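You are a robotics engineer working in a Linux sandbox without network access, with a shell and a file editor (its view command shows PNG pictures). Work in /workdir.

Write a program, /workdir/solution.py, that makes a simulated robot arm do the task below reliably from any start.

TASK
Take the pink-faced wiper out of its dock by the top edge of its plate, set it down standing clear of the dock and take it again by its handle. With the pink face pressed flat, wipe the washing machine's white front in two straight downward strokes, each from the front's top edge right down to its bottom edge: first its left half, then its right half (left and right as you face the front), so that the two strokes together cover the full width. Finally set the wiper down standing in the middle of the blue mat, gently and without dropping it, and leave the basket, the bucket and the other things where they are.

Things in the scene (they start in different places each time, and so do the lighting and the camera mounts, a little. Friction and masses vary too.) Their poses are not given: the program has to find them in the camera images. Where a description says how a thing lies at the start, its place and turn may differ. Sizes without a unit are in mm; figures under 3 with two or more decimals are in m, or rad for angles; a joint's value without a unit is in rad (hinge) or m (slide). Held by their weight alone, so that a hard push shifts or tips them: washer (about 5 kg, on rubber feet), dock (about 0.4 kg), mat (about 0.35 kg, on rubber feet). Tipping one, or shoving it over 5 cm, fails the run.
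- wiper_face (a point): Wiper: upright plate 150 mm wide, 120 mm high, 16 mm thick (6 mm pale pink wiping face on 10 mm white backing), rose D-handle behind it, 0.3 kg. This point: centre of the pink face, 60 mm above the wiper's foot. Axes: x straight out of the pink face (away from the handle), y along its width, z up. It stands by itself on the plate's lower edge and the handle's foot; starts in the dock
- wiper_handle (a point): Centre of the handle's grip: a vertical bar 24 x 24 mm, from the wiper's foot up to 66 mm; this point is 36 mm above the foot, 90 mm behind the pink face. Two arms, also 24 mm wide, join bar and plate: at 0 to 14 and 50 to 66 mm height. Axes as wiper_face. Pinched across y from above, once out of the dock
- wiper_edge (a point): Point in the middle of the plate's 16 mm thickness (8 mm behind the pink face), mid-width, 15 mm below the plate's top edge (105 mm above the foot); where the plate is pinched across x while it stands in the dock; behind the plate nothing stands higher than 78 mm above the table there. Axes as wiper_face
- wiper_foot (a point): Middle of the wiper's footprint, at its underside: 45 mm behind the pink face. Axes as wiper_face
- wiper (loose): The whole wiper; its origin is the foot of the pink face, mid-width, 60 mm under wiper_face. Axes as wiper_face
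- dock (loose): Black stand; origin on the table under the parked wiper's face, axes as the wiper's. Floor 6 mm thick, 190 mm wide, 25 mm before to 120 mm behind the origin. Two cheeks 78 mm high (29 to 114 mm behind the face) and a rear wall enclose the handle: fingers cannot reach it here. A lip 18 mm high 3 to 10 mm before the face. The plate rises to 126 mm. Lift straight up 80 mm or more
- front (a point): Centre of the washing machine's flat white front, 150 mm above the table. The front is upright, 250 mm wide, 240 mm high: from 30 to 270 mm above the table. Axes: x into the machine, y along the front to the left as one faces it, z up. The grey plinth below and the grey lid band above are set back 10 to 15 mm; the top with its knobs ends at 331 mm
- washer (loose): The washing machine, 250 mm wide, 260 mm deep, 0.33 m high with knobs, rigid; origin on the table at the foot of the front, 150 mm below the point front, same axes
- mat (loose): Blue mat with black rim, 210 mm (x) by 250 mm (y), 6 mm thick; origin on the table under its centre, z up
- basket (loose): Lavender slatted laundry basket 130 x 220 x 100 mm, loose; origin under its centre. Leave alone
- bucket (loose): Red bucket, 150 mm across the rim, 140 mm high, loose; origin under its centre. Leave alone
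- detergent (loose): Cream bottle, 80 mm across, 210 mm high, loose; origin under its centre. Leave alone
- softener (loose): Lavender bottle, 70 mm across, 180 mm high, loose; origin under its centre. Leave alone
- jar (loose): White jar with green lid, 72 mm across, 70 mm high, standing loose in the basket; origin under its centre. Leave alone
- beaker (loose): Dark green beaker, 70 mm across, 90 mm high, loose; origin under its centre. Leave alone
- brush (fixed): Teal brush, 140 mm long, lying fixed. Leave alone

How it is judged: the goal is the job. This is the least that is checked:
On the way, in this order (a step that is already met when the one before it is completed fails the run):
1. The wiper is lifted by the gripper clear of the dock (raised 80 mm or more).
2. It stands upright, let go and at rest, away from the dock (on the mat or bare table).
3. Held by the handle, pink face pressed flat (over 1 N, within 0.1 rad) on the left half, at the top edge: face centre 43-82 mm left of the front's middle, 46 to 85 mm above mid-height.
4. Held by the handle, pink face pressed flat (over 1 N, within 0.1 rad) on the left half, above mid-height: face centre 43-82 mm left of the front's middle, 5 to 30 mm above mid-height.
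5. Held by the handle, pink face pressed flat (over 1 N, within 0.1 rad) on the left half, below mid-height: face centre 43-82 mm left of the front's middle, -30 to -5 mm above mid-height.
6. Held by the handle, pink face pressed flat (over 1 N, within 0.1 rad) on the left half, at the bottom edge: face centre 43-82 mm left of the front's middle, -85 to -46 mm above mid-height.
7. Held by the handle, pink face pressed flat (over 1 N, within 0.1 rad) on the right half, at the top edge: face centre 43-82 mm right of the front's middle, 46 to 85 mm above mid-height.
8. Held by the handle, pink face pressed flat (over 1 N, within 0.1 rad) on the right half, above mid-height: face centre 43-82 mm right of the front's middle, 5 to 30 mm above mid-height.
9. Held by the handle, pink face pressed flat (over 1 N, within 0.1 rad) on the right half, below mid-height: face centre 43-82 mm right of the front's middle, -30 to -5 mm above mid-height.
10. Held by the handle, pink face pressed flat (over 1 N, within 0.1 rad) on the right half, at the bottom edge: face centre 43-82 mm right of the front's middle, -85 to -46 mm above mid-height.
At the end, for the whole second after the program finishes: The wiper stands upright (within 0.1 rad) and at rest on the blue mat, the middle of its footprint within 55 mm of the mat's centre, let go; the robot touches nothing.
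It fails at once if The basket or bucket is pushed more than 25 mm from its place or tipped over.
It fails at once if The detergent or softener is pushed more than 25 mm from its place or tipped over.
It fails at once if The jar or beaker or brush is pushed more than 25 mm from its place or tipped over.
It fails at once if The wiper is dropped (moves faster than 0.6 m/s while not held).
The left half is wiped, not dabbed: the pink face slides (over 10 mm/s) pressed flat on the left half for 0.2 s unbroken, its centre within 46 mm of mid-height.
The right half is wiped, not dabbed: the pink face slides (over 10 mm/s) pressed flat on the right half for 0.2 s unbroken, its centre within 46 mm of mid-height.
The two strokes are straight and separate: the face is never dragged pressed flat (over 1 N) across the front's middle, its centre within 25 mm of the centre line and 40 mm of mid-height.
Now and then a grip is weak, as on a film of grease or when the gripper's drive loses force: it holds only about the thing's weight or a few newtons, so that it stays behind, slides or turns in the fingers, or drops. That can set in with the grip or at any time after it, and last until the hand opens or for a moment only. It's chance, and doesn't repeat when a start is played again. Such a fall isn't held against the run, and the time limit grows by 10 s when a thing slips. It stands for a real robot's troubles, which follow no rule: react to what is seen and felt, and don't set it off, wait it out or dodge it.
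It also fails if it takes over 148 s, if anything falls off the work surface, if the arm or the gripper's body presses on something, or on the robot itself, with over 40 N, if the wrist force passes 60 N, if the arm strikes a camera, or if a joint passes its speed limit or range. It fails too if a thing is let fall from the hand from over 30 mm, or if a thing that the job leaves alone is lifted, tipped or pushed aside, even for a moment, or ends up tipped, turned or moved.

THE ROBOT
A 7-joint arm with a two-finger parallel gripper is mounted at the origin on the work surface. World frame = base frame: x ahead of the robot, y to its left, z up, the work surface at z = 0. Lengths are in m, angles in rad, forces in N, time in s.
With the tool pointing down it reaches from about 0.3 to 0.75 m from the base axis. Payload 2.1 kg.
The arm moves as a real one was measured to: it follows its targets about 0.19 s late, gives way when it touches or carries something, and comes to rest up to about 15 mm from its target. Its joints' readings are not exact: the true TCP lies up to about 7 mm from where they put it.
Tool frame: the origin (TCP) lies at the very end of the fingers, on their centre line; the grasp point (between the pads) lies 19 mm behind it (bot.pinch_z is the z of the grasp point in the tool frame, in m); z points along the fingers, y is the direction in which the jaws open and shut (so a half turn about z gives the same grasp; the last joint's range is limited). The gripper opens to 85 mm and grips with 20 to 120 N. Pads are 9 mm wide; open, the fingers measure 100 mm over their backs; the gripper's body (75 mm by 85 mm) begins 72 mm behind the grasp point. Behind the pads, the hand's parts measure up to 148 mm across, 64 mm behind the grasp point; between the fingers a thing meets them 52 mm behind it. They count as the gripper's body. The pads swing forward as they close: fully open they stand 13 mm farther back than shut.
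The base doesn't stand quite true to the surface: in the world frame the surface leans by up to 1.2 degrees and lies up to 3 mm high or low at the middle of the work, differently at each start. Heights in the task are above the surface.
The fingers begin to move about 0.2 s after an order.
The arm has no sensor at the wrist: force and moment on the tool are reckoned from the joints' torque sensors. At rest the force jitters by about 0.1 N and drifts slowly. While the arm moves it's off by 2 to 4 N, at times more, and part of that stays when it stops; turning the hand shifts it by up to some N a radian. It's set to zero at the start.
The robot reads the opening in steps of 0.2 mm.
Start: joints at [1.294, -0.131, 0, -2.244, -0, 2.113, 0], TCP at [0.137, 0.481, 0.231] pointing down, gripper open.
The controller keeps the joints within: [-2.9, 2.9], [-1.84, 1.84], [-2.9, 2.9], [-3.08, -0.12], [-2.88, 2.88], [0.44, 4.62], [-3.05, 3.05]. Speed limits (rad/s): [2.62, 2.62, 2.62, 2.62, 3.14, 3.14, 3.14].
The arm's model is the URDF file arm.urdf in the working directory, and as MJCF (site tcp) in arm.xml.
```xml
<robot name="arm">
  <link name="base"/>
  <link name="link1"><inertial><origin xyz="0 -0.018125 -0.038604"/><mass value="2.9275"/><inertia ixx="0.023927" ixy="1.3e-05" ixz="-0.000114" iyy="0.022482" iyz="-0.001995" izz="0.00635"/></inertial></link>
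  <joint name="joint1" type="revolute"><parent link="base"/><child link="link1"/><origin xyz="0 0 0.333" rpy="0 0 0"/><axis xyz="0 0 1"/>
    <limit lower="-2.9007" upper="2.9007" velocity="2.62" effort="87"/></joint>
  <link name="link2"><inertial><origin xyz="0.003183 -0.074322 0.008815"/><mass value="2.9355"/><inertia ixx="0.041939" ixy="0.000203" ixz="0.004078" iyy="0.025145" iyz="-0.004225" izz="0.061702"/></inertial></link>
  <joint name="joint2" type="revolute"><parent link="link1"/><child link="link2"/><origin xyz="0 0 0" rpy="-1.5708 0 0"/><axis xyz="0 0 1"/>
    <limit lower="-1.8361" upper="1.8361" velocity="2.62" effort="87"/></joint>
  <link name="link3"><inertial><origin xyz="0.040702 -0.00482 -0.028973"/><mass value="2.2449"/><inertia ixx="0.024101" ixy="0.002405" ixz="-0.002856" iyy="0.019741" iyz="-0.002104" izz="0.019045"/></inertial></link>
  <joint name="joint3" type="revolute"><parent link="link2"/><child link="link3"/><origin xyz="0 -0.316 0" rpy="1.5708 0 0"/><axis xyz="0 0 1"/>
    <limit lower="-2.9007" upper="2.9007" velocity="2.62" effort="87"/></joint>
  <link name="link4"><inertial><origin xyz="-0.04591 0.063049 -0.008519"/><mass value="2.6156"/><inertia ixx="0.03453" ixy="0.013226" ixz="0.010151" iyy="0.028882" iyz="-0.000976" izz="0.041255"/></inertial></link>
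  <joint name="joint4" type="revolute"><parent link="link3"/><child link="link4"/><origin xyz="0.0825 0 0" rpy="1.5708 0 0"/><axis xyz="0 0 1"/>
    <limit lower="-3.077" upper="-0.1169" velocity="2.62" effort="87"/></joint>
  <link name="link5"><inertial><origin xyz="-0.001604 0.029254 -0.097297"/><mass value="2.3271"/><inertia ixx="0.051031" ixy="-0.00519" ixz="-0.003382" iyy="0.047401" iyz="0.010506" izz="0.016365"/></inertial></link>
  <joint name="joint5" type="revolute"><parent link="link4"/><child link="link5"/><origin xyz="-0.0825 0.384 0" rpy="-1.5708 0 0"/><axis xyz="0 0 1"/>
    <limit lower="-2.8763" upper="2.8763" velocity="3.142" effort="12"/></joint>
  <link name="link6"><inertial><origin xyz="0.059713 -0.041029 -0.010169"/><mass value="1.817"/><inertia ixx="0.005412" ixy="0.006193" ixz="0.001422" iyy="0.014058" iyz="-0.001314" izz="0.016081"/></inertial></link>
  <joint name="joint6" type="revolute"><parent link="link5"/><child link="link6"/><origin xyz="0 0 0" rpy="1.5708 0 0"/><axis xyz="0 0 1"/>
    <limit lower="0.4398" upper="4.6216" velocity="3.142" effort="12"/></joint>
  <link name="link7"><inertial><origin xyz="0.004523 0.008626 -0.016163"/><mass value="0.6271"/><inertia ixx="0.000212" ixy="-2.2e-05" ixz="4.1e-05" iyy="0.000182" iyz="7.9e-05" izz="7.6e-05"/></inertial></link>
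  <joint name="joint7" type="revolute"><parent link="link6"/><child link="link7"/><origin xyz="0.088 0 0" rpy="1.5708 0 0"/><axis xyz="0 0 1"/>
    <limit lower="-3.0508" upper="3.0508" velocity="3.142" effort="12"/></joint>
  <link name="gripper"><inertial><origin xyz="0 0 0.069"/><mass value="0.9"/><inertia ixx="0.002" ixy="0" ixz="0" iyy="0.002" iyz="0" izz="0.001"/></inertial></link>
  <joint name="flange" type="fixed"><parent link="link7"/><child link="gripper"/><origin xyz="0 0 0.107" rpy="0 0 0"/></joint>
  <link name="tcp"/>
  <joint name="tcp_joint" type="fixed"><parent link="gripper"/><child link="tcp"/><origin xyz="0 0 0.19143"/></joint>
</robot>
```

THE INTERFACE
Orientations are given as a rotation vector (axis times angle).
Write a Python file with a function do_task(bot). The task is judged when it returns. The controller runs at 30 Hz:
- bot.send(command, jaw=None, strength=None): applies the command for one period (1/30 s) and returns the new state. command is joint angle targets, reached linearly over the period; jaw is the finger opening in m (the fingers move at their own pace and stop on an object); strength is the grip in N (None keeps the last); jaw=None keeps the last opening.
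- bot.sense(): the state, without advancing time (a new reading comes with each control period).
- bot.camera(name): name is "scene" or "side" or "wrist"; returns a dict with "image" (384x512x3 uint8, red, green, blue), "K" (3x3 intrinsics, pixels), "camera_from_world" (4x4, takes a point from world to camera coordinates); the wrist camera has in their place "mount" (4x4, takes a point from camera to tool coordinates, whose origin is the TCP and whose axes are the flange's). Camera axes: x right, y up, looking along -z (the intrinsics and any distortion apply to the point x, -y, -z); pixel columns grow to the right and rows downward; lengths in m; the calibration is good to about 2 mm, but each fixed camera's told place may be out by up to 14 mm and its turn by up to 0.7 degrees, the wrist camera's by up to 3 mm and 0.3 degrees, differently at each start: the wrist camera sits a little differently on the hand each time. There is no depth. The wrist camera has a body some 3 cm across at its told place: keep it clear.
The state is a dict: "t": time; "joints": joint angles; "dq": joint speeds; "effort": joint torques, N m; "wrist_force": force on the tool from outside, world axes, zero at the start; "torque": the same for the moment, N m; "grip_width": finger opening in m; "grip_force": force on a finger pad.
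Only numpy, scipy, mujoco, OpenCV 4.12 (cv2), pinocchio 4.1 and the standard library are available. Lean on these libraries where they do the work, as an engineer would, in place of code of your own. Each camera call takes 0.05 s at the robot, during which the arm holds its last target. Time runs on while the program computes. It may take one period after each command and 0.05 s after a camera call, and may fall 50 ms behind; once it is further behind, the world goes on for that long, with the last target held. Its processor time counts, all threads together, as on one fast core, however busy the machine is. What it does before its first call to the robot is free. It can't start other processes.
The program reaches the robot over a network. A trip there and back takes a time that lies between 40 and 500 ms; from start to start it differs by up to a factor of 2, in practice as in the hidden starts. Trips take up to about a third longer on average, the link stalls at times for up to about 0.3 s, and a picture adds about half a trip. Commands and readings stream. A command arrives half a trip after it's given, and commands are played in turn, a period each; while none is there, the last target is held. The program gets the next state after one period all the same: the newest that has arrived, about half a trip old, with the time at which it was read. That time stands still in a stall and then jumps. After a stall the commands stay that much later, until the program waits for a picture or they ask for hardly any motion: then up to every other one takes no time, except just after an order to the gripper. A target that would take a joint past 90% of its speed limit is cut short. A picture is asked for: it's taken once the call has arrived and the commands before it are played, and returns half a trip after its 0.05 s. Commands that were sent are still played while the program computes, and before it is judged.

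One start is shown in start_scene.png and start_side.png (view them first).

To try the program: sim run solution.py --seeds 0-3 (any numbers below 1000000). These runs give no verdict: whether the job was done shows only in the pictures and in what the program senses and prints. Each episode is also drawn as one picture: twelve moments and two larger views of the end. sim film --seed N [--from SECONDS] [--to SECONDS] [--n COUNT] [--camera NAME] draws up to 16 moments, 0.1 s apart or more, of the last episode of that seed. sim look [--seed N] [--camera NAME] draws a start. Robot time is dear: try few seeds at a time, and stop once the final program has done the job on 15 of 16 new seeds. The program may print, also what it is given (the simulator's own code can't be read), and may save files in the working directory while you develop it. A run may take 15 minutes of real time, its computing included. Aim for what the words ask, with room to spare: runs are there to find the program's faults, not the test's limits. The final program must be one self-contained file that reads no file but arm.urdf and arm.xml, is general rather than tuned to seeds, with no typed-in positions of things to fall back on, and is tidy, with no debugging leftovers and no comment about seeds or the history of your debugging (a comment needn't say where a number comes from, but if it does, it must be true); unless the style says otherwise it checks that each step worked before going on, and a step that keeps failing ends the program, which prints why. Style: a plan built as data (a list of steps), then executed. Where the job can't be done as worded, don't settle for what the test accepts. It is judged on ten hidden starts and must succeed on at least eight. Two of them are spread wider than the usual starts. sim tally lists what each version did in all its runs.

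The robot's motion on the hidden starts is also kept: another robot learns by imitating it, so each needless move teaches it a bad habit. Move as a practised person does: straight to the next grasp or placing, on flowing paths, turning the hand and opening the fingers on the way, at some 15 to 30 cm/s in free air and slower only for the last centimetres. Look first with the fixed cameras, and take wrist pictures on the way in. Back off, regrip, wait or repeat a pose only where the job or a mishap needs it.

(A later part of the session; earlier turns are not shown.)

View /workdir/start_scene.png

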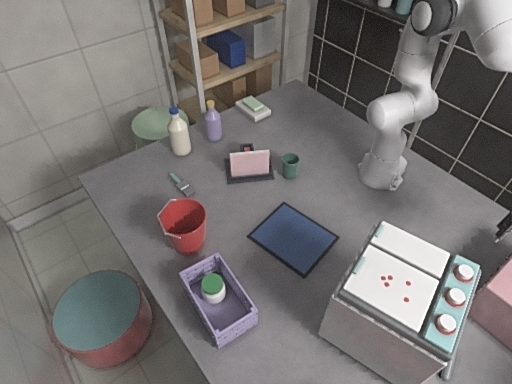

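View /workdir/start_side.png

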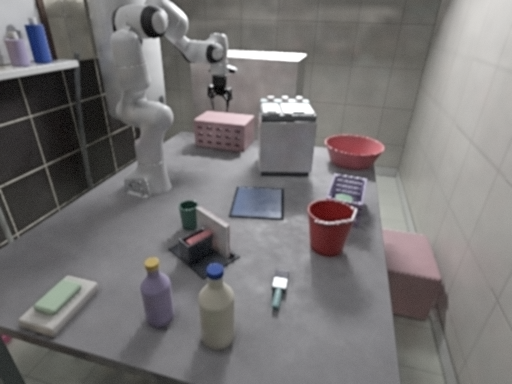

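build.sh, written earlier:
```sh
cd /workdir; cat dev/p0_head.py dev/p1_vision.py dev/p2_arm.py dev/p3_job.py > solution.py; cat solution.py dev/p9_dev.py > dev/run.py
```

```bash
cd /workdir; python3 - <<'E'
s=open('dev/p1_vision.py').read()
a=s.index("WASHER = Body(");b=s.index("BASKET = Body")
s=s[:a]+'''WASHER = Body([(WHITE, 0, 260, -125, 125, 30, 270), (GREY, 10, 250, -114, 114, 0, 30),
               (GREY, 15, 258, -122, 122, 270, 298), (LID, 16, 188, 37, 114, 298, 308),
               (LID, 16, 188, -114, 26, 298, 308), (TEAL, 197, 253, -120, 120, 298, 312)],
              step=18)
WASHER_BULK = Body([(WHITE, 0, 260, -125, 125, 0, 270), (WHITE, 12, 260, -125, 125, 270, 315),
                    (WHITE, 200, 260, -125, 125, 315, 331)], step=300)
MAT = Body([(BLACK, -105, 105, -125, 125, 0, 5.8), (BLUE, -95, 95, -115, 115, 1, 6)], step=18)
'''+s[b:]
s=s.replace('''           Vessel(LILAC, 70, 180, 135), Vessel(CREAM, 80, 210, 160)]
''','''           Vessel(LILAC, 70, 180, 135), Vessel(CREAM, 80, 210, 160)]
SHOULDER = Vessel(WHITE, 260, 420, 420)
''')
a=s.index("def colour_search(");b=s.index("class Edges")
s=s[:a]+'''def seen_from(camera, things):
    world = inverse(camera)
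    return {body: world @ T for body, T in things.items()}


def colour_search(cameras, body, starts, half, others, steps=2):
    """For each start pose, the score (up to 1) and pose of its best level shift, best first.

    A pose scores where the body covers its own paints and leaves none of them around it.
    cameras are (view, camera pose) pairs; others are posed bodies that may hide it."""
    ticks = spread(half, half / steps)
    shifts = np.array([(x, y, 0) for x in ticks for y in ticks])
    samples = np.vstack([body.skin, body.halo])
    on_body, paints = np.arange(len(samples)) < len(body.skin), samples[:, 3].astype(int)
    results = []
    for start in starts:
        total, weight = np.zeros(len(shifts)), 0.0
        for view, camera in cameras:
            placed = seen_from(camera, {**others, body: start})
            local = apply(placed[body], samples[:, :3])
            pixels = view.project(local)
            depth, met, _ = cast(view.rays(pixels), placed)
            seen = np.where(on_body, depth > local[:, 2] - 0.0007, ~np.isin(met, body.paint))
            seen &= view.contains(pixels, 2) & (local[:, 2] > 0.03)
            moved = (shifts @ camera[:3, :3])[:, None]
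            for paint in set(paints[seen & on_body].tolist()):
                mine = seen & (paints == paint)
                inside = on_body[mine]
                n = np.count_nonzero(inside)
                value = sample(view.likeness(paint), view.project(moved + local[mine]))
                total += n ** 0.5 * (value @ np.where(inside, 1 / n, -1 / max(len(inside) - n, 1)))
                weight += n ** 0.5
        total /= max(weight, 6)
        k = np.argmax(total - 0.2 * norm(shifts))
        results.append((total[k], nudged(start, shifts[k])))
    return sorted(results, key=lambda result: -result[0])


def patches(view, camera, paint, height, others):
    """Middles of the largest patches of a paint around the arm, taken to lie at a height."""
    mask = cv2.morphologyEx((view.likeness(paint) > 0.5).astype(np.uint8), cv2.MORPH_OPEN,
                            np.ones((3, 3), np.uint8))
    _, _, stats, middles = cv2.connectedComponentsWithStats(mask)
    area, rays = stats[1:, cv2.CC_STAT_AREA], view.rays(middles[1:])
    depth = (height - camera[2, 3]) / (rays @ camera[2, :3])
    points = apply(camera, rays * depth[:, None])
    near = (area >= 25) & (depth > 0) & (norm(points[:, :2]) < 0.98) & (points[:, 0] > 0.15)
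    near &= cast(rays, seen_from(camera, others))[0] > depth - 0.04
    near &= area > 0.06 * area[near].max(initial=0)
    return list(points[near][np.argsort(-area[near])][:4])


def around_patches(cameras, paint, anchor, period, others):
    """Level poses, at all headings, that put the anchor point on a patch of the paint."""
    spots = []
    for view, camera in cameras:
        spots = spots or patches(view, camera, paint, anchor[2], others)
    return [pose(spot, a * Z) @ pose(-np.array(anchor))
            for spot in spots for a in np.arange(0, period - 0.01, np.pi / 9)]


'''+s[b:]
a=s.rindex("def seen_from(");b=s.index("def edge_vote")
s=s[:a]+s[b:]
s=s.replace('''        if reach == reaches[0]:
            active = range(len(x))
''','').replace('''    x = mean.copy()
    for reach in reaches:''','''    x, active = mean.copy(), range(len(mean))
    for reach in reaches:''')
s=s.replace("def edge_fit(sight, targets, mean, information, reaches, hint=None):","def edge_fit(sight, targets, mean, information, reaches, hint=None, trust=0.4):")
s=s.replace("weight = 0.4 * found","weight = trust * found").replace('''prior; hint, listed likewise, tells where to look for the edges at first.
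''','''prior; hint, listed likewise, tells where to look for the edges at first; trust is the
    weight of one edge sample, per pixel squared.
''')
a=s.index("LEVEL_MOVES =")
s=s[:a]+'''LEVEL_MOVES = twists((0.035, 0.007), (0.035, 0.007), 0, 0, 0, (0.15, 0.05))
NEAR_MOVES = twists((0.024, 0.004), (0.024, 0.004), (0.024, 0.006), 0, 0, (0.04, 0.04))
TILT_MOVES = twists(*[(0.008, 0.008)] * 3, (0.2, 0.067), (0.2, 0.067), (0.067, 0.067))
SLIP_MOVES = twists((0.009, 0.003), (0.009, 0.003), (0.002, 0.002), 0, 0, (0.09, 0.03))

Match = namedtuple("Match", "merit quality poses")
NO_MATCH = Match(0, 0, None)


def merit(match):
    return match.merit


def best_match(cameras, parts, starts, others, rivals=3, half=0.03, moves=LEVEL_MOVES):
    """Colour search from the starts; the edges decide among the best distinct results.

    parts are bodies posed in a level frame; the first leads the colour search. The match
    holds the share of edges that agree and that frame's pose as each camera has it."""
    body, seat = next(iter(parts.items()))
    kept = []
    for score, T in colour_search(cameras, body, [T @ seat for T in starts], half, others):
        gaps = [difference(T, other) for _, other in kept]
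        if all(norm(gap[:3]) > 3 * half or norm(gap[3:]) > 20 * half for gap in gaps):
            kept.append((score, T))
        if len(kept) == rivals:
            break
    matches = [NO_MATCH]
    middle = body.skin[:, :3].mean(0)
    for _, T in [result for result in kept if result[0] > 0.6 * kept[0][0]]:
        turned = [nudged(T @ pose(middle), turn=a * Z) @ pose(-middle)
                  for a in spread(4 * half, 4 * half)]
        score, T = colour_search(cameras, body, turned, half / 2, others)[0]
        T, fits = T @ inverse(seat), []
        for view, camera in cameras:
            T = edge_vote(view, camera, parts, T, moves, others)
            fits.append(rigid_fit(view, camera, parts, T, np.repeat([0.01, 0.02], 3), (3, 2),
                                  others))
        quality = np.mean([quality for quality, _ in fits])
        matches.append(Match(quality + 0.5 * score, quality, [T for _, T in fits]))
    return max(matches, key=merit)


def refine_wiper(view, camera, wiper, moves, others):
    """Edge agreement and pose of a wiper that is close to where it is thought to be."""
    level = pose(apply(wiper, WIPER_MIDDLE))
    parts = {WIPER: inverse(level) @ wiper}
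    T = edge_vote(view, camera, parts, level, moves, others)
    quality, T = rigid_fit(view, camera, parts, T, np.repeat([0.01, 0.02], 3), (4, 3, 2), others)
    return quality, T @ parts[WIPER]


def search_wiper(cameras, others):
    """Edge agreement and pose of a wiper that may stand, lean or lie anywhere."""
    matches = []
    for rest in RESTS + LEANS:
        starts = [T for paint, point in ((ROSE, HANDLE_MIDDLE), (PINK, FACE))
                  for T in around_patches(cameras, paint, apply(rest, point), 2 * np.pi, others)]
        match = best_match(cameras, {WIPER: rest}, starts, others)
        if match.poses:
            matches.append(match._replace(poses=match.poses[0] @ rest))
    results = [(match.quality, match.poses) for match in sorted(matches, key=merit)[-3:]]
    for _ in range(2):
        if results and max(quality for quality, _ in results) < 0.8:
            results += [refine_wiper(*cameras[0], T, TILT_MOVES, others) for _, T in results[-3:]]
    return max(results, key=lambda result: result[0], default=(0, None))


def wiper_in_hand(view, in_hand, hand):
    """Edge agreement and tool-frame pose of the held wiper, which may have slid or turned."""
    pads = view.tool @ pose(-PINCH * Z, np.pi / 2 * X)  # x and y lie in the pads' plane
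    camera, others = inverse(pads) @ view.pose, seen_from(pads, hand)
    parts = {WIPER: inverse(pads) @ view.tool @ in_hand}
    T = edge_vote(view, camera, parts, np.eye(4), SLIP_MOVES, others)
    quality, T = rigid_fit(view, camera, parts, T, [0.005, 0.005, 0.003, 0.01, 0.01, 0.05],
                           (4, 3, 2), others)
    if quality < 0.62:
        starts = [pose(rotvec=a * Z) for a in spread(2.2, 0.1)]
        for half in (0.012, 0.03):
            match = best_match([(view, camera)], parts, starts, others, 6, half, SLIP_MOVES)
            if match.quality > quality:
                quality, T = match.quality, match.poses[0]
    return quality, inverse(view.tool) @ pads @ T @ parts[WIPER]


class World:
    """The table's lean, the things on it and the cameras' errors, filtered over pictures.

    world[body] is a pose as the arm's readings put it at the latest wrist picture."""

    SLOT = {WASHER: 3, MAT: 6, DOCK: 9, "scene": 12, "side": 18, "wrist": 24}
    FIXED_ERROR = np.repeat([0.009, 0.007], 3)
    WRIST_ERROR = np.repeat([0.003, 0.005], 3)

    def __init__(self, views):
        self.x = np.zeros(30)
        self.frame = np.eye(4)
        cameras = [(view, view.pose) for view in views.values()]
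        hints = [{} for _ in views]
        for name, body, parts, paint, anchor, period in (
                ("washer", WASHER, {}, TEAL, [0.225, 0, 0.312], 2 * np.pi),
                ("mat", MAT, {}, BLUE, [0, 0, MAT_TOP], np.pi),
                ("docked wiper", DOCK, {WIPER: DOCK_SEAT}, PINK, [0, 0, 0.070], 2 * np.pi)):
            parts = {**parts, body: np.eye(4)}
            starts = around_patches(cameras, paint, anchor, period, hints[0])
            match = best_match(cameras, parts, starts, hints[0])
            if match.quality < 0.3:
                raise Failure(f"the {name} is not in sight")
            self.x[self.SLOT[body]:][:3] = *match.poses[0][:2, 3], heading(match.poses[0])
            for hint, T in zip(hints, match.poses):
                hint.update({part: T @ P for part, P in parts.items()})
        sigma = np.r_[0.002, 0.012, 0.012, np.tile([0.03, 0.03, 0.15], 3),
                      self.FIXED_ERROR, self.FIXED_ERROR, self.WRIST_ERROR]
        self.information = np.diag(sigma ** -2.0)
        self.update(views, hints, {}, docked=True, trust=0.12)
        self.clutter = {}
        self.find_clutter(self.cameras(views))

    def __getitem__(self, body):
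        return self.frame @ {**self.things(self.x), **self.clutter}[body]

    def bodies(self):
        return {body: self[body] for body in (WASHER, MAT, DOCK, *self.clutter)}

    def table(self):
        return self.frame @ self.surface(self.x)

    def cameras(self, views):
        return [(view, self.frame @ self.camera(name, view, self.x))
                for name, view in views.items()]

    def find_clutter(self, cameras):
        for body in CLUTTER:
            period = np.pi if body is BASKET else 0.1
            starts = around_patches(cameras, body.paint[0], body.hi[0] * Z / 2, period, {})
            for score, T in colour_search(cameras, body, starts, 0.03, {})[:1]:
                if score > 0.1:
                    turned = [nudged(T, turn=a * Z) for a in spread(0.12, 0.12)]
                    self.clutter[body] = colour_search(cameras, body, turned, 0.015, {}, 3)[0][1]

    @staticmethod
    def surface(x):
        return pose([0.5, 0, x[0]], [x[1], x[2], 0]) @ pose([-0.5, 0, 0])

    def camera(self, name, view, x):
        error = x[self.SLOT[name]:][:6]
        return nudged(view.pose, error[:3], error[3:])

    def things(self, x):
        surface = self.surface(x)
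        slots = {body: x[self.SLOT[body]:] for body in (WASHER, MAT, DOCK)}
        return {body: surface @ pose([s[0], s[1], 0], s[2] * Z) for body, s in slots.items()}

    def update(self, views, hints, hiding, docked, trust):
        """Fold in pictures, given where each one alone puts the bodies."""
        def sight(x):
            things = self.things(x)
            if docked:
                things[WIPER] = things[DOCK] @ DOCK_SEAT
            return [(view, {**seen_from(self.camera(name, view, x), things),
                            **seen_from(view.pose, hiding)}) for name, view in views.items()]

        targets = [WASHER, MAT, DOCK, WIPER] if docked else [WASHER, MAT]
        hint = [(view, seen_from(view.pose, h)) for view, h in zip(views.values(), hints)]
        self.x, self.information, _ = edge_fit(sight, targets, self.x, self.information,
                                               (2.5, 2.5), hint, trust)

    def look(self, view, hiding, docked=False):
        """Fold in a wrist picture. hiding: posed bodies that cover part of it."""
        slot = self.SLOT["wrist"]
        covariance = np.linalg.inv(self.information)
        covariance[slot:], covariance[:, slot:] = 0, 0
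        covariance[slot:, slot:] = np.diag(self.WRIST_ERROR ** 2)
        self.information = np.linalg.inv(covariance)
        self.x[slot:] = 0
        things = self.things(self.x)
        groups = {WASHER: {}, MAT: {}, **({DOCK: {WIPER: DOCK_SEAT}} if docked else {})}
        moves = NEAR_MOVES if docked else NEAR_MOVES / 2
        hint = {**things, **hiding}
        for body, parts in groups.items():
            parts = {**parts, body: np.eye(4)}
            T = edge_vote(view, view.pose, parts, things[body], moves, hint)
            T = rigid_fit(view, view.pose, parts, T, np.repeat([0.005, 0.015], 3), (3,), hint)[1]
            hint.update({part: T @ P for part, P in parts.items()})
        self.update({"wrist": view}, [hint], hiding, docked, trust=0.4)
        self.frame = view.pose @ inverse(self.camera("wrist", view, self.x))

    def doubt(self):
        """Allow for things having been bumped."""
        bump = np.zeros(len(self.x))
        bump[self.SLOT[WASHER]:][:6] = 0.003, 0.003, 0.01, 0.008, 0.008, 0.04
        self.information = np.linalg.inv(np.linalg.inv(self.information) + np.diag(bump ** 2))


'''
s=s.replace('''WIPER_MIDDLE = np.array([-0.030, 0, 0.050])
''','''HANDLE_MIDDLE = np.array([-0.070, 0, 0.040])
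WIPER_MIDDLE = np.array([-0.025, 0, 0.052])
PINCH = 0.0187


def resting(down, middle=WIPER_MIDDLE):
    """The wiper on the plane z = 0, with one of its own directions down and a point over 0."""
    T = pose(rotvec=Rotation.align_vectors([-Z], [down])[0].as_rotvec())
    return nudged(T, -np.append(apply(T, middle)[:2], apply(T, WIPER.corners)[:, 2].min()))


# The wiper's stable poses: standing, face down, on either side and on its back.
RESTS = [resting(-Z, FOOT), resting(X), resting([-63, 86, 0]), resting([-63, -86, 0]),
         resting([-54, 0, 86])]
STANDING = RESTS[0]
LEANS = [resting([np.sin(a), 0, -np.cos(a)]) for a in (0.4, 0.8, 1.2)]
''')
open('dev/p1_vision.py','w').write(s)

s=open('dev/p0_head.py').read()
s=s.replace("from scipy.ndimage import maximum_filter1d\n","from scipy.ndimage import maximum_filter1d\nfrom scipy.spatial.transform import Rotation\n").replace("import os\n","").replace("deque, namedtuple","Counter, deque, namedtuple")
s=s.replace('''def wrap(''','''def tilt(T):
    """Angle between T's z axis and the vertical, up or down."""
    return np.arccos(min(abs(T[2, 2]), 1))


def wrap(''')
open('dev/p0_head.py','w').write(s)

s=open('dev/p2_arm.py').read()
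s=s.replace('''        return q


class Path''','''        return q

    def reaches(self, T, q):
        return norm(difference(T, self.forward(q))) < 0.002

    def posture(self, T):
        """Joints that put the tool at T, or None."""
        turn = np.arctan2(T[1, 3], T[0, 3])
        q = self.solve(T, np.array([turn, 0.1, 0, -2.1, 0, 2.2, wrap(turn - heading(T))]), 12)
        return q if self.reaches(T, q) else None


class Path''')
a=s.index("class Arm:")
s=s[:a]+'''class Arm:
    """Streams joint targets that make the compliant arm follow a reference tool pose.

    loads maps names to (world force, tool point) pairs for the hand to exert. watch is
    called with every new reading; a Failure that it raises brakes the motion."""

    def __init__(self, bot, watch):
        self.bot, self.watch, self.kin = bot, watch, KINEMATICS
        self.state = bot.sense()
        self.q, self.dq = np.array(self.state["joints"]), np.zeros(7)
        self.goal = self.kin.forward(self.q)
        self.sliding, self.load_torque = np.zeros(7), np.zeros(7)
        self.loads = {}
        self.jaw = OPENING
        self.forces = deque([np.zeros(3)], maxlen=4)

    @property
    def tool(self):
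        return self.kin.forward(self.state["joints"])

    @property
    def speed(self):
        return norm(self.kin.jacobian(self.tool[:3, 3])[:3] @ self.state["dq"])

    @property
    def force(self):
        return np.mean(self.forces, 0)

    def picture(self, name):
        if name != "wrist":
            return View(self.bot.camera(name))
        self.hold(0.1)
        shot = self.bot.camera(name)
        self.state = self.bot.sense()
        self.forces.extend([self.state["wrist_force"]] * self.forces.maxlen)
        if self.speed > 0.01:
            self.hold(0.5, lambda: self.speed < 0.005)
        return View(shot, self.tool)

    def tick(self, T):
        q = self.kin.solve(T, self.q)
        dq = (q - self.q) / DT
        self.kin.forward(q)
        J = self.kin.jacobian(self.kin.link("gripper")[:3, 3])
        load = sum(self.kin.jacobian(apply(T, point))[:3].T @ force
                   for force, point in self.loads.values())
        self.load_torque += 0.25 * (load - self.load_torque)
        self.sliding = np.clip(self.sliding + np.clip((q - self.q) / 0.0012, -0.4, 0.4), -1, 1)
        torque = (JOINT_DAMPING @ dq + J.T @ (FLANGE_DAMPING * (J @ dq))
                  + self.kin.inertia_times(np.clip((dq - self.dq) / DT, -6, 6))
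                  + FRICTION * self.sliding + self.load_torque - TORQUE_BIAS)
        stiffness = JOINT_STIFFNESS + J.T @ (FLANGE_STIFFNESS[:, None] * J)
        target = np.clip(q + np.linalg.solve(stiffness, torque), *(LIMITS + [0.04, -0.04]).T)
        self.goal, self.q, self.dq = T, q, dq
        self.state = self.bot.send(target, self.jaw, GRIP_STRENGTH)
        self.forces.append(self.state["wrist_force"])

    def hold(self, seconds, until=None):
        """Stay put; return True as soon as until() holds."""
        for _ in range(round(seconds / DT)):
            self.tick(self.goal)
            self.watch()
            if until and until():
                return True
        return False

    def move(self, legs, blend=0.5, until=None, at_end=None):
        """Follow the legs; brake and return True as soon as until() holds.

        at_end is called a gripper's reaction time before the arm arrives."""
        path = Path(self.goal, legs, blend)
        t = 0.0
        try:
            while t < path.duration:
                t += DT
                if at_end and t > path.duration - 0.25:
                    at_end()
                self.tick(path(t))
                self.watch()
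                if until and until():
                    return True
            return False
        finally:
            for rate in (0.9, 0.75, 0.55, 0.35, 0.2, 0.07):
                if t < path.duration:
                    t += rate * DT
                    self.tick(path(t))

    def relax(self):
        """Stop pushing: drop contact loads and bring the reference to where the hand is."""
        self.loads.pop("contact", None)
        self.move([(self.tool, 0.1)], blend=0.2)


'''
s=s.replace('''FAST, NEAR, SLOW = 0.27, 0.14, 0.04
TURN_RATE = 1.2
''','''FAST, NEAR, SLOW = 0.27, 0.16, 0.06
TURN_RATE = 1.2
OPENING = 0.060
GRIP_STRENGTH = 100
''').replace('''class Path:''','''KINEMATICS = Kinematics()


class Path:''').replace("def __init__(self, start, legs, blend=0.55):","def __init__(self, start, legs, blend):")
open('dev/p2_arm.py','w').write(s)
E
cat > dev/p3_job.py <<'E'
# ---------------------------------------------------------------- grips, clearance, routes

Grip = namedtuple("Grip", "tool width")  # the tool's pose in the wiper's frame; jaw width
DOWN = pose(rotvec=np.pi * X) @ pose(PINCH * Z)
HALF_TURN = pose(rotvec=np.pi * Z)


def handle_grip(lean, height):
    """Across the handle's bar, the hand leaning back from the plate."""
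    return Grip(pose([-0.090, 0, height], -lean * Y) @ HALF_TURN @ DOWN, 0.024)


def plate_grip(y, height, lean):
    """Across the plate's thickness, the hand leaning towards the wiper's +y side."""
    return Grip(pose([-0.008, y, height], -lean * X) @ pose(rotvec=-np.pi / 2 * Z) @ DOWN, 0.016)


def either_way(grips):
    return [Grip(grip.tool @ turn, grip.width) for grip in grips for turn in (np.eye(4), HALF_TURN)]


EDGE_GRIPS = either_way([plate_grip(0, 0.105, 0)])
# Leaning back keeps the wrist and its camera off the washer at the foot of a stroke.
HANDLE_GRIP = handle_grip(0.38, 0.038)
RESCUE_GRIPS = EDGE_GRIPS + either_way(
    [handle_grip(lean, 0.036) for lean in (0.38, 0.65, 0.85, 1.05, 1.3, 1.57, 1.9, 2.2, 2.55)]
    + [plate_grip(s * 0.056, height, s * lean) for s in (-1, 1)
       for height, lean in ((0.101, 0.75), (0.101, 1.0), (0.080, 1.57))])

LOOK_DISTANCE = 0.09
# Spheres (x, y, z, radius in mm) that cover the open hand and the forearm.
HAND_SPHERES = np.array([(0, s * y, z, r) for s in (-1, 1)
                         for y, z, r in ((37, -12, 10), (41, -35, 13), (50, -80, 25))]
                        + [(0, 0, -120, 46), (0, 0, -168, 48), (-69, 17, -172, 26),
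                           (0, 0, -225, 55), (50, 50, -215, 36)]) / 1000
LINK_SPHERES = {"link6": np.array([(88, 30, 0, 55), (88, -20, 0, 52), (0, 0, 10, 58)]) / 1000,
                "link5": np.array([(0, 75, 0, 60), (0, 75, -90, 48), (0, 45, -150, 55),
                                   (0, 0, -225, 63)]) / 1000,
                "link4": np.array([(0, 0, 0, 85), (-82, 95, 0, 68)]) / 1000}
WIPER_POINTS = np.vstack([WIPER.corners[:24], WIPER.edge[::6]])


def placed_spheres(T, spheres):
    return np.column_stack([apply(T, spheres[:, :3]), spheres[:, 3]])


def forearm_spheres(q):
    KINEMATICS.forward(q)
    return np.vstack([placed_spheres(KINEMATICS.link(name), spheres)
                      for name, spheres in LINK_SPHERES.items()])


def wiper_spheres(T):
    return np.column_stack([apply(T, WIPER_POINTS), np.zeros(len(WIPER_POINTS))])


class Room:
    """Clearances, reach and routes among the things as they are known now."""

    def __init__(self, world, wiper=None):
        self.table = world.table()
        self.solids = {WASHER_BULK: world[WASHER], DOCK: world[DOCK],
                       **{body: world[body] for body in world.clutter}}
        if wiper is not None:
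            self.solids[WIPER] = wiper

    def gaps(self, spheres, own_base=False):
        """Gap to the table and to each solid, for each set of spheres in an (n, m, 4) array."""
        spheres = np.array(spheres)
        points = spheres[..., :3].reshape(-1, 3)
        solids = {**self.solids, SHOULDER: np.eye(4)} if own_base else self.solids
        gaps = [apply(inverse(self.table), points)[:, 2]]
        gaps += [body.distance(apply(inverse(T), points)) for body, T in solids.items()]
        return (np.reshape(gaps, (len(gaps), *spheres.shape[:2])) - spheres[..., 3]).min(2).T

    def cost(self, tool):
        """How awkward it is to go in to a tool pose along the fingers; inf if impossible."""
        if tool[2, 2] > -0.42:
            return np.inf
        poses = [tool, tool @ pose(-LOOK_DISTANCE * Z)]
        hand = [placed_spheres(T, HAND_SPHERES) for T in poses]
        fingers = self.gaps([spheres[[0, 1, 3, 4]] for spheres in hand]).min()
        gap = self.gaps([np.delete(spheres, [0, 1, 3, 4], 0) for spheres in hand], True).min()
        if fingers < 0.002 or gap < 0.008:
            return np.inf
        postures = [KINEMATICS.posture(T) for T in poses]
        if any(q is None for q in postures):
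            return np.inf
        gap = min(gap, self.gaps([forearm_spheres(q) for q in postures]).min())
        if gap < 0.008:
            return np.inf
        return tilt(tool) ** 2 + 40 * max(0.035 - gap, 0) + 0.03 * postures[0][6] ** 2

    def route(self, arm, goal, in_hand=None, leave=None, arrive=None):
        """Legs and blend of the shortest clear arc from the arm's reference to the goal.

        leave is a straight first leg, arrive the start of a slow straight last one."""
        A, B = leave[0] if leave else arm.goal, goal if arrive is None else arrive
        qa, qb = KINEMATICS.solve(A, arm.q, 8), KINEMATICS.posture(B)
        if qb is None:
            raise Failure("a pose is out of reach")
        blend = 0.55 if leave else 0.8
        spheres = HAND_SPHERES
        if in_hand is not None:
            spheres = np.vstack([spheres, wiper_spheres(in_hand)])

        def via(share, lift):
            T = KINEMATICS.forward(qa + share * (qb - qa))
            T[:3, 3] = A[:3, 3] + share * (B[:3, 3] - A[:3, 3]) + lift * Z
            least = min(0.35, norm(A[:2, 3]), norm(B[:2, 3]))
            T[:2, 3] *= max(1, least / norm(T[:2, 3]))
            return T

        def length(poses):
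            return norm(np.diff([T[:3, 3] for T in [A, *poses]], axis=0)).sum()

        arcs = [[via(0.33, 0), via(0.67, 0), B]]
        arcs += [[via(a, lift), via(b, lift), B] for lift in np.arange(0.02, 0.33, 0.025)
                 for a, b in ((0.33, 0.67), (0.2, 0.5), (0.08, 0.5), (0.5, 0.92), (0, 1))]
        ends = self.gaps([placed_spheres(T, spheres) for T in (A, B)], True)
        for arc in sorted(arcs, key=length):
            legs = [(T, FAST) for T in arc]
            path = Path(A, legs, blend)
            poses = [path(t) for t in np.arange(0, path.duration, 0.1)]
            away = [norm(np.array(poses)[:, :3, 3] - T[:3, 3])[:, None] for T in (A, B)]
            needed = np.minimum(0.03, np.minimum(*[np.minimum(end, 0.8 * end) - 0.002 + 0.12 * d
                                                   for end, d in zip(ends, away)]))
            gaps = self.gaps([placed_spheres(T, spheres) for T in poses], True)
            if (gaps >= needed).all() and self.arm_follows(poses, qa):
                last = [] if arrive is None else [(goal, 0.1)]
                return ([leave] if leave else []) + legs + last, blend
        raise Failure("there is no clear way for the hand")

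    def arm_follows(self, poses, q):
        """Whether the arm can pass through poses 0.1 s apart without haste or contact."""
        forearm = []
        for T in poses:
            before, q = q, KINEMATICS.solve(T, q, 3)
            if not KINEMATICS.reaches(T, q) or np.abs(q - before).max() > 0.19:
                return False
            forearm.append(forearm_spheres(q))
        return self.gaps(forearm).min() > 0.005


# ---------------------------------------------------------------- the job

WEIGHT = 2.9
PRESS, DRAG = 9.0, 3.0
DOCK_LIFT, HOVER = 0.125, 0.035
LEFT, RIGHT = 0.0625, -0.0625
# Heights of the face's centre: the plate overruns the front's top and bottom by 12 mm.
STROKE_TOP, STROKE_BOTTOM = 0.222, 0.078
STANDOFF = 0.017


class Job:
    """The skills that the plan's steps call, and what is known and achieved so far."""

    def __init__(self, bot):
        self.arm = Arm(bot, self.watch)
        self.done = set()
        self.world = None
        self.wiper = None  # its pose when let go, or where it was last held
        self.untouched = True
        self.grip = self.in_hand = None
        self.place = None  # where it is to be set down
        self.leave = None  # a straight leg with which the next motion must begin
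        self.unloaded = np.zeros(3)  # the force reading before a contact
        self.stroke = None  # (milestone, side, readings) of a stroke still to be confirmed

    # ------------------------------------------------------------ senses

    def watch(self):
        """Notice a lost or failing grip, and record the face during a stroke."""
        if self.grip is None:
            return
        state = self.arm.state
        self.wiper = self.arm.tool @ self.in_hand
        if state["grip_width"] < 0.007:
            self.forget_grip()
            raise Failure("the wiper slipped out of the fingers")
        if self.stroke:
            self.stroke[2].append(self.face_reading())

    def face_reading(self):
        """The face's centre in the washer's frame, and the force with which it presses."""
        washer = self.world[WASHER]
        return np.append(apply(inverse(washer) @ self.wiper, FACE),
                         (self.unloaded - self.arm.force) @ washer[:3, 0])

    def wrist_picture(self):
        view = self.arm.picture("wrist")
        return view, {hand_outline(self.arm.state["grip_width"]): view.tool}

    def look_at_grip(self):
        """Measure how the wiper sits in the hand; return whether it has moved there."""
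        view, hand = self.wrist_picture()
        self.watch()
        quality, seen = wiper_in_hand(view, self.in_hand, hand)
        if quality < 0.45:
            raise Failure("the wiper cannot be made out in the hand")
        pinch = inverse(self.in_hand) @ pose(-PINCH * Z)
        slip = difference(seen @ pinch, self.in_hand @ pinch)
        self.hold_as(seen)
        self.world.look(view, {**hand, WIPER: self.wiper})
        self.unloaded = self.arm.force
        return norm(slip[:3]) > 0.007 or abs(slip[4]) > 0.05

    def look_at_wiper(self):
        """Measure the free wiper's pose from close by."""
        view, hand = self.wrist_picture()
        if self.untouched:
            self.world.look(view, hand, docked=True)
            self.wiper = self.world[DOCK] @ DOCK_SEAT
        quality, seen = refine_wiper(view, view.pose, self.wiper, NEAR_MOVES,
                                     {**self.world.bodies(), **hand})
        if quality < 0.55:
            raise Failure("the wiper is not where it should be")
        self.wiper = seen
        if not self.untouched:
            self.world.look(view, {**hand, WIPER: seen})

    def confirm_stroke(self):
        """A stroke counts if the face bore on the front, in line, from top to bottom."""
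        milestone, side, readings = self.stroke
        self.stroke = None
        _, y, z, force = np.transpose(readings)
        reached = np.flatnonzero(z < STROKE_BOTTOM + 0.011)
        if z[0] < STROKE_TOP - 0.011 or not len(reached):
            raise Failure("the stroke fell short of an edge")
        if force[:reached[0] + 1].min() < 1.5 or np.abs(y[:reached[0] + 1] - side).max() > 0.011:
            raise Failure("the face did not stay pressed and in line")
        self.done.add(milestone)

    def stands(self):
        return (inverse(self.world.table()) @ self.wiper)[2, 2] > np.cos(0.1)

    def at_dock(self):
        return DOCK.distance(apply(inverse(self.world[DOCK]) @ self.wiper, WIPER_POINTS)).min() < 0.012

    # ------------------------------------------------------------ hand and motion

    def hold_as(self, in_hand):
        self.in_hand = in_hand
        self.wiper = self.arm.tool @ in_hand
        self.arm.loads["weight"] = (WEIGHT * Z, apply(in_hand, WIPER_MIDDLE))

    def forget_grip(self):
        self.grip = self.in_hand = self.stroke = None
        self.arm.loads.clear()

    def go(self, goal, arrive=None):
        room = Room(self.world, None if self.grip else self.wiper)
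        legs, blend = room.route(self.arm, goal, self.in_hand, self.leave, arrive)
        self.leave = None
        self.arm.move(legs, blend)

    def close(self):
        self.arm.jaw = 0.0

    def let_go(self):
        """Open the hand; the next motion begins by drawing the fingers back."""
        depth = 0.05 if self.grip and self.grip.width < HANDLE_GRIP.width else 0.065
        self.forget_grip()
        self.arm.jaw = OPENING
        self.arm.relax()
        self.arm.hold(0.1)
        self.leave = (self.arm.goal @ pose(-depth * Z), NEAR)

    def places(self, rest, turns, offsets):
        """Poses on the mat as (cost, pose); the middle and the washer's heading are best."""
        mat, room = self.world[MAT], Room(self.world)
        facing = mat @ pose(MAT_TOP * Z, (heading(self.world[WASHER]) - heading(mat)) * Z)
        poses = [(0.4 * abs(turn) + 12 * norm(offset), facing @ pose(offset, turn * Z) @ rest)
                 for offset in offsets for turn in turns]
        gaps = room.gaps([wiper_spheres(T) for _, T in poses])[:, 1:].min(1)
        return [option for option, gap in zip(poses, gaps) if gap > 0.012]

    # ------------------------------------------------------------ skills

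    def survey(self):
        self.world = World({name: self.arm.picture(name) for name in ("scene", "side")})
        self.wiper = self.world[DOCK] @ DOCK_SEAT
        self.done.add("surveyed")

    def take(self, grips):
        """Go in to the easiest of the grips, looking on the way, and close the hand."""
        arm, room = self.arm, Room(self.world)
        grip = min(grips, key=lambda g: (room.cost(self.wiper @ g.tool),
                                         norm(difference(self.wiper @ g.tool, arm.goal)[3:])))
        self.go(self.wiper @ grip.tool @ pose(-LOOK_DISTANCE * Z))
        self.look_at_wiper()
        goal = self.wiper @ grip.tool
        self.untouched = False
        self.leave = (goal @ pose(-LOOK_DISTANCE * Z), NEAR)
        arm.move([(goal @ pose(-0.012 * Z), NEAR), (goal, SLOW)], 0.45, at_end=self.close)
        firm = arm.hold(1.6, lambda: arm.state["grip_force"] > 0.4 * GRIP_STRENGTH)
        if not firm or abs(arm.state["grip_width"] - grip.width) > 0.006:
            raise Failure("the fingers have no firm hold")
        self.grip = grip
        self.hold_as(inverse(grip.tool))
        lift = DOCK_LIFT if "undocked" not in self.done or self.at_dock() else 0.03
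        self.leave = (nudged(goal, lift * Z), 0.2)

    def carry_to_mat(self, final):
        """Bring the wiper over a standing place where the hand has room at its handle."""
        room, best = Room(self.world), (np.inf, None)
        step = 0.012 if final else 0.035
        options = self.places(STANDING, spread(0.9, 0.3), [0 * X, step * X, -step * X, step * Y, -step * Y])
        for cost, T in sorted(options, key=lambda option: option[0]):
            if cost < best[0]:
                cost += room.cost(T @ inverse(self.in_hand))
                cost += 0 if final else room.cost(T @ HANDLE_GRIP.tool)
                best = min(best, (cost, T), key=lambda option: option[0])
        if best[1] is None:
            raise Failure("the hand has no room on the mat")
        self.carry_to(best[1])

    def carry_to(self, place):
        """Hover over a place and check the grip there."""
        self.go(nudged(place, HOVER * Z) @ inverse(self.in_hand))
        on_mat = inverse(self.world[MAT]) @ place
        slipped = self.look_at_grip()
        self.place = self.world[MAT] @ on_mat
        if slipped and self.stroke or norm(difference(self.wiper, self.place)[3:]) > 0.4:
            raise Failure("the wiper moved in the fingers")
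        if self.stroke:
            self.confirm_stroke()

    def set_down(self):
        """Lower the wiper until its weight is felt to rest, and let go."""
        arm = self.arm
        goal = self.place @ inverse(self.in_hand)

        def rests():
            relief, height = (arm.force - self.unloaded)[2], arm.tool[2, 3] - goal[2, 3]
            return arm.speed < 0.005 and relief > (3.5 if height < 0.007 else 8)

        legs = [(nudged(goal, 0.006 * Z), 0.1), (nudged(goal, -0.005 * Z), 0.025),
                (nudged(goal, -0.025 * Z), 0.008)]
        if not arm.move(legs, 0.4, until=rests):
            raise Failure("the wiper did not come to rest")
        self.let_go()

    def stand_clear(self):
        self.set_down()
        self.done.add("undocked")

    def on_front(self, side, height, gap=0.0):
        """Tool pose that holds the face flat before the front."""
        return self.world[WASHER] @ pose([-gap, side, height] - FACE) @ inverse(self.in_hand)

    def line_up(self, side):
        """Bring the face before the top of a half, and check the grip there."""
        self.go(self.on_front(side, STROKE_TOP, STANDOFF),
                self.on_front(side, STROKE_TOP - 0.008, STANDOFF + 0.016))
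        if self.look_at_grip():
            raise Failure("the wiper moved in the fingers")
        if self.stroke:
            self.confirm_stroke()

    def wipe(self, side, milestone):
        """Press the face on the front and slide it straight down."""
        arm, washer = self.arm, self.world[WASHER]
        into, up, face = washer[:3, 0], washer[:3, 2], apply(self.in_hand, FACE)
        arm.move([(self.on_front(side, STROKE_TOP), SLOW)], 0.35)
        arm.loads["contact"] = (PRESS * into, face)
        if not arm.hold(1.5, lambda: self.face_reading()[3] > 0.5 * PRESS and arm.speed < 0.01):
            raise Failure("the face is not felt to bear on the front")
        depth = self.face_reading()[0]
        if abs(depth) > 0.012:
            raise Failure("the face bears where the front is not")
        self.stroke = (milestone, side, [self.face_reading()])
        arm.loads["contact"] = (PRESS * into - DRAG * up, face)
        bottom = self.on_front(side, STROKE_BOTTOM, -depth)
        if arm.move([(bottom, 0.1)], until=lambda: self.face_reading()[0] > depth + 0.01):
            raise Failure("the wiper gave way in the fingers")
        arm.hold(0.1)
        del arm.loads["contact"]
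        self.leave = (nudged(bottom, -0.035 * into + 0.006 * up), NEAR)

    def withdraw(self):
        """Draw the hand back and see that the wiper stands in the middle of the mat."""
        self.leave = None
        self.arm.move([(self.arm.goal @ pose(-LOOK_DISTANCE * Z), NEAR)])
        self.look_at_wiper()
        if not self.parked():
            raise Failure("the wiper does not stand in the middle of the mat")

    def parked(self):
        foot = apply(inverse(self.world[MAT]) @ self.wiper, FOOT)
        return self.stands() and norm(foot[:2]) < 0.03

    # ------------------------------------------------------------ recovery

    def free_hand(self):
        """Put down a wiper that sits badly in the hand, the way it now leans, and open."""
        self.stroke = None
        self.world.doubt()
        if self.grip is None:
            if self.arm.jaw < OPENING:
                self.let_go()
            return
        self.arm.relax()
        self.leave = None
        self.look_at_grip()
        rest = max(RESTS, key=lambda T: T[2, :3] @ self.wiper[2, :3])
        self.move_to_one_of(self.places_below(rest) + self.onward_places(self.in_hand, [rest]))

    def places_below(self, rest):
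        """The standing pose straight under the hand, if it can be taken from there again."""
        if rest is not STANDING:
            return []
        room, table = Room(self.world), self.world.table()
        pinch = apply(inverse(self.in_hand), -PINCH * Z)
        spot = apply(inverse(table) @ self.wiper, pinch) * [1, 1, 0]
        T = table @ pose(spot, heading(self.wiper) * Z) @ pose(-pinch * [1, 1, 0])
        washer = self.world[WASHER]
        overlap = apply(inverse(washer) @ T, WIPER_POINTS)[:, 0].max() + 0.003
        T = nudged(T, -np.clip(overlap, 0, 0.04) * washer[:3, 0])
        if MAT.distance(apply(inverse(self.world[MAT]) @ T, WIPER_POINTS)).min() < 0.002:
            T = nudged(T, MAT_TOP * Z)
        gaps = room.gaps([wiper_spheres(T)])[0]
        usable = room.cost(T @ inverse(self.in_hand)) + room.cost(T @ HANDLE_GRIP.tool) < np.inf
        return [T] if usable and gaps[1] > 0 and gaps[2:].min() > 0.015 else []

    def regrasp_table(self):
        """Places on the mat and the cost from each to a standing wiper with a free handle."""
        room = Room(self.world)
        offsets = [0 * X, -0.04 * X, 0.04 * Y, -0.04 * Y]
        options = [(rest, *option) for rest in RESTS[:4]
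                   for option in self.places(rest, np.arange(-6, 6) * np.pi / 6, offsets)]
        grasp = np.array([[room.cost(T @ grip.tool) for grip in RESCUE_GRIPS] for *_, T in options])
        togo = np.array([cost + room.cost(T @ HANDLE_GRIP.tool) if rest is STANDING else np.inf
                         for rest, cost, T in options])
        for _ in range(3):
            onward = (grasp + togo[:, None]).min(0)
            togo = np.minimum(togo, 3 + (grasp + onward).min(1))
        return [(rest, T, cost) for (rest, _, T), cost in zip(options, togo)], onward

    def onward_places(self, in_hand, rests, table=None):
        """Places for a wiper held like this, the most useful first."""
        room = Room(self.world)
        options = [(min(togo, 50) + room.cost(T @ inverse(in_hand))
                    + 0.15 * norm(difference(T, self.wiper)[3:]), T)
                   for rest, T, togo in table or self.regrasp_table()[0]
                   if any(rest is r for r in rests)]
        return [T for cost, T in sorted(options, key=lambda option: option[0])[:8] if cost < np.inf]

    def move_to_one_of(self, places):
        """Set the wiper down at the first of the places to which there is a way."""
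        room = Room(self.world)
        for T in places:
            try:
                room.route(self.arm, nudged(T, HOVER * Z) @ inverse(self.in_hand), self.in_hand,
                           self.leave)
            except Failure:
                continue
            self.carry_to(T)
            self.set_down()
            return
        raise Failure("there is no place to put the wiper down")

    def overlook(self):
        """Take the hand, pointing down, to where its camera sees around the wiper."""
        room, middle = Room(self.world), apply(self.wiper, WIPER_MIDDLE) * [1, 1, 0]
        back, turn = -self.world[WASHER][:3, 0], heading(self.arm.goal)
        poses = [pose(middle + height * Z + gap * back, turn * Z) @ pose(0.04 * X) @ DOWN
                 for height in (0.27, 0.33) for gap in (0, 0.04, 0.08, 0.12)]
        self.go(min(poses, key=lambda T: room.cost(T) + norm(T[:3, 3] - middle)))

    def find(self):
        """Look for the wiper from above, asking the fixed cameras if it is not there."""
        self.untouched = False
        self.wiper = nudged(self.wiper, -apply(self.wiper, WIPER.corners)[:, 2].min() * Z)
        self.overlook()
        view, hand = self.wrist_picture()
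        quality, seen = search_wiper([(view, view.pose)], {**self.world.bodies(), **hand})
        if quality < 0.6:
            views = {name: self.arm.picture(name) for name in ("scene", "side")}
            quality, seen = search_wiper(self.world.cameras(views), self.world.bodies())
            if quality > 0.3:
                self.wiper = seen
            raise Failure("the wiper is not to be seen under the hand")
        self.wiper = seen
        self.world.look(view, {**hand, WIPER: seen})
        if self.at_dock():
            self.done.discard("undocked")
        if {"left wiped", "right wiped"} <= self.done and self.parked():
            self.done.add("parked")

    def graspable(self):
        """Whether the plan can go on with the wiper as it is."""
        room = Room(self.world)
        if "undocked" in self.done:
            return self.stands() and room.cost(self.wiper @ HANDLE_GRIP.tool) < np.inf
        return self.wiper[2, 2] > 0.85 and min(room.cost(self.wiper @ grip.tool)
                                               for grip in EDGE_GRIPS) < np.inf

    def stand_up(self):
        """Turn a fallen wiper over, one regrasp at a time, until the plan can take it."""
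        for _ in range(4):
            if "parked" in self.done or self.graspable():
                return
            room, (table, onward) = Room(self.world), self.regrasp_table()
            costs = onward + [room.cost(self.wiper @ grip.tool) for grip in RESCUE_GRIPS]
            grip = next((RESCUE_GRIPS[k] for k in np.argsort(costs)
                         if costs[k] < np.inf and self.can_get_to(RESCUE_GRIPS[k])), None)
            if grip is None:
                raise Failure("the wiper lies where the hand cannot take it")
            self.take([grip])
            self.move_to_one_of(self.onward_places(self.in_hand, RESTS, table))
            self.done.add("undocked")
        raise Failure("the wiper will not stand")

    def can_get_to(self, grip):
        try:
            Room(self.world, self.wiper).route(
                self.arm, self.wiper @ grip.tool @ pose(-LOOK_DISTANCE * Z), leave=self.leave)
        except Failure:
            return False
        return True


# ---------------------------------------------------------------- the plan

# A step is skipped once its milestone is done. After a failure the recovery steps run,
# and then the plan again.
Step = namedtuple("Step", "name milestone skill arguments", defaults=[()])

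PLAN = [
    Step("look over the table", "surveyed", Job.survey),
    Step("take the wiper by its top edge", "undocked", Job.take, (EDGE_GRIPS,)),
    Step("lift it out and over the mat", "undocked", Job.carry_to_mat, (False,)),
    Step("stand it clear of the dock", "undocked", Job.stand_clear),
    Step("take it by its handle", "parked", Job.take, ([HANDLE_GRIP],)),
    Step("line up with the left half", "left wiped", Job.line_up, (LEFT,)),
    Step("wipe the left half", "left wiped", Job.wipe, (LEFT, "left wiped")),
    Step("line up with the right half", "right wiped", Job.line_up, (RIGHT,)),
    Step("wipe the right half", "right wiped", Job.wipe, (RIGHT, "right wiped")),
    Step("carry it over the mat", "parked", Job.carry_to_mat, (True,)),
    Step("stand it on the mat", "parked", Job.set_down),
    Step("draw back and check", "parked", Job.withdraw),
]
RECOVERY = [
    Step("free the hand", None, Job.free_hand),
    Step("find the wiper", None, Job.find),
    Step("stand the wiper up", None, Job.stand_up),
]
TRIES = 4


def do_task(bot):
    job, steps, failures = Job(bot), deque(PLAN), Counter()
    while steps:
        step = steps.popleft()
        if step.milestone in job.done:
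            continue
        try:
            step.skill(job, *step.arguments)
        except Failure as why:
            print(f"{job.arm.state['t']:.1f} s: could not {step.name}: {why}")
            failures[step.name] += 1
            if failures[step.name] == TRIES:
                print(f"Stopped after {TRIES} tries.")
                return
            steps = deque((RECOVERY if "surveyed" in job.done else []) + PLAN)
    print("Done: both halves are wiped and the wiper stands on the mat.")
E
cat > dev/p9_dev.py <<'E'


# ---- development recorder (not part of the solution)
import pickle as _pk, traceback as _tb
np.set_printoptions(precision=4, suppress=True, linewidth=200)
_do = do_task
_LOG = dict(ticks=[], pics=[], notes=[]); _NOW = dict(t=0, step=None, t0=0, job=None)
def _say(*a): print('%.1f' % _NOW['job'].arm.state['t'], *a)
_tick = Arm.tick
def _rec_tick(self, T):
    _tick(self, T); _LOG['ticks'][-1].update(goal=T, q=self.q, step=_NOW['step'])
Arm.tick = _rec_tick
def _wrap(step):
    def f(job, *a):
        _NOW.update(job=job, step=step.name, n=0); _NOW[step.name] = _NOW.get(step.name, 0) + 1
        if step in _REC0: _say('>', step.name)
        step.skill(job, *a)
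        if step.name == 'look over the table': _say('washer', job.world.x[3:6], 'mat', job.world.x[6:9], 'dock', job.world.x[9:12], 'clutter', len(job.world.clutter))
        if step.name == 'draw back and check': _say('final', difference(inverse(job.world[MAT]) @ job.wiper @ pose(FOOT), np.eye(4))[:3], 'tilt %.3f' % tilt(inverse(job.world[MAT]) @ job.wiper))
    return step._replace(skill=f)
_REC0 = RECOVERY
PLAN = [_wrap(s) for s in PLAN]; RECOVERY = [_wrap(s) for s in RECOVERY]
def _spy(name, show):
    g = globals()[name]
    def f(*a):
        r = g(*a); show(a, r); _LOG['notes'].append((name, len(_LOG['pics']) - 1, r)); return r
    globals()[name] = f
_spy('wiper_in_hand', lambda a, r: _say('  in hand q=%.2f' % r[0], difference(r[1] @ inverse(a[1]) @ pose(-PINCH * Z), pose(-PINCH * Z))))
_spy('refine_wiper', lambda a, r: a[3] is NEAR_MOVES and _say('  wiper q=%.2f' % r[0], difference(r[1], a[2])))
_spy('search_wiper', lambda a, r: _say('  search q=%.2f' % r[0], r[1] is not None and (r[1][:3, 3], 'up', r[1][2, :3])))
_conf = Job.confirm_stroke
def _conf2(self):
    r = np.array(self.stroke[2]); k = np.argmin(r[:, 2] + .002 * (r[:, 3] < 3)); e = np.argmax(r[:, 2] < STROKE_BOTTOM + .011); m = r[:e + 1]
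    _say('  stroke x %.1f..%.1f y %.1f..%.1f z %.1f..%.1f F %.1f..%.1f' % (m[0, 0] * 1e3, m[-1, 0] * 1e3, m[:, 1].min() * 1e3, m[:, 1].max() * 1e3, r[0, 2] * 1e3, r[k, 2] * 1e3, m[:, 3].min(), m[:, 3].max())); _conf(self)
Job.confirm_stroke = _conf2
_lg = Job.let_go
def _lg2(self):
    if self.grip and self.place is not None: _say('  down', difference(self.wiper, self.place), self.arm.force - self.unloaded)
    _lg(self)
Job.let_go = _lg2
FAULTS = []
class _Bot:
    def __init__(s, b): s.b = b; s.pinch_z = b.pinch_z; s.active = None; s.fake = None
    def fix(s, st):
        if s.fake and st['grip_width'] > .01 and st['t'] < s.fake[1]: st = dict(st, grip_force=100.)
        return st
    def sense(s): return s.fix(s.b.sense())
    def send(s, q, jaw=None, strength=None):
        _NOW['n'] = _NOW.get('n', 0) + 1
        for f in FAULTS:
            if f[0] == _NOW['step'] and _NOW[f[0]] == f[1] and _NOW['n'] == f[2]: s.active = [f[3], f[4]]; s.fake = (1, 1e9); _say('FAULT', f)
        j = jaw
        if s.active:
            s.active[1] -= 1
            if jaw > 0 or s.active[1] < 0: s.active = None; s.fake = (1, s.b.sense()['t'] + .8)
            else:
                j = s.active[0]
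                if s.b.sense()['grip_force'] < .05 and s.active[1] > 500 and s.active[1] < 960: s.active[1] = 0
        st = s.b.send(q, j, strength); _LOG['ticks'].append(dict(cmd=np.array(q), jaw=j, s=st)); return s.fix(st)
    def camera(s, n):
        c = s.b.camera(n); _LOG['pics'].append((n, c, s.b.sense(), len(_LOG['ticks']))); return c
def do_task(bot):
    try: _do(_Bot(bot))
    except Exception: print(_tb.format_exc())
    finally: _pk.dump(_LOG, open('/workdir/data/last.pkl', 'wb'))
E
sh dev/build.sh; cat > dev/t5.py <<'E'
from lib import *
class FB:
    def sense(s): return dict(joints=np.array([1.294,-.131,0,-2.244,0,2.113,0]),t=0)
for s in range(12):
    d=load(f's{s}'); t=time.process_time(); j=Job(FB()); j.world=w=World({n:View(d[n]) for n in('scene','side')}); j.wiper=w[DOCK]@DOCK_SEAT; t1=time.process_time()
    room=Room(w); c=[room.cost(j.wiper@g.tool) for g in EDGE_GRIPS]; print(s,'%.2f'%(t1-t),w.x[:12],len(w.clutter),np.array(c))
    def go(goal,arrive=None):
        t=time.process_time(); legs,bl=Room(w,None if j.grip else j.wiper).route(j.arm,goal,j.in_hand,j.leave,arrive); p=Path(j.arm.goal,legs,bl)
        print('    %.2fs cpu %.2f'%(p.duration,time.process_time()-t),[tuple((T[:3,3]*1e3).round().astype(int).tolist()) for T,_ in legs]) if s in(1,4,9) else 0
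        for u in np.arange(0,p.duration+.1,.1): j.arm.q=KIN.solve(p(u),j.arm.q,3)
        j.arm.goal=goal; j.leave=None
    def at(T): j.arm.goal=T; j.arm.q=KIN.solve(T,j.arm.q,10)
    def carry(T): go(nudged(T,HOVER*Z)@inverse(j.in_hand)); j.wiper=T; at(T@inverse(j.in_hand)); print('    place',difference(T@pose(FOOT),w[MAT])[:2],'%.2f'%(heading(T)-heading(w[WASHER])),'%.2f'%room.cost(T@HANDLE_GRIP.tool))
    j.carry_to=carry
    g=EDGE_GRIPS[0]; go(j.wiper@g.tool@pose(-.09*Z)); at(j.wiper@g.tool); j.grip=g; j.in_hand=inverse(g.tool); j.leave=(nudged(j.arm.goal,.125*Z),.2)
    j.carry_to_mat(False); j.grip=j.in_hand=None; j.leave=(j.arm.goal@pose(-.05*Z),.16)
    g=HANDLE_GRIP; go(j.wiper@g.tool@pose(-.09*Z)); at(j.wiper@g.tool); j.grip=g; j.in_hand=inverse(g.tool); j.leave=(nudged(j.arm.goal,.03*Z),.2)
    for side in (LEFT,RIGHT):
        go(j.on_front(side,STROKE_TOP,STANDOFF),j.on_front(side,STROKE_TOP-.008,STANDOFF+.016)); at(j.on_front(side,STROKE_BOTTOM)); j.leave=(j.on_front(side,STROKE_BOTTOM+.006,.035),.16)
        print('    bottom gaps',room.gaps([placed_spheres(j.arm.goal,HAND_SPHERES)])[0].min().round(3),room.gaps([forearm_spheres(j.arm.q)])[0].min().round(3),room.gaps([wiper_spheres(j.arm.goal@j.in_hand)])[0][2:].min().round(3))
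    j.carry_to_mat(True)
E
python3 dev/t5.py
```

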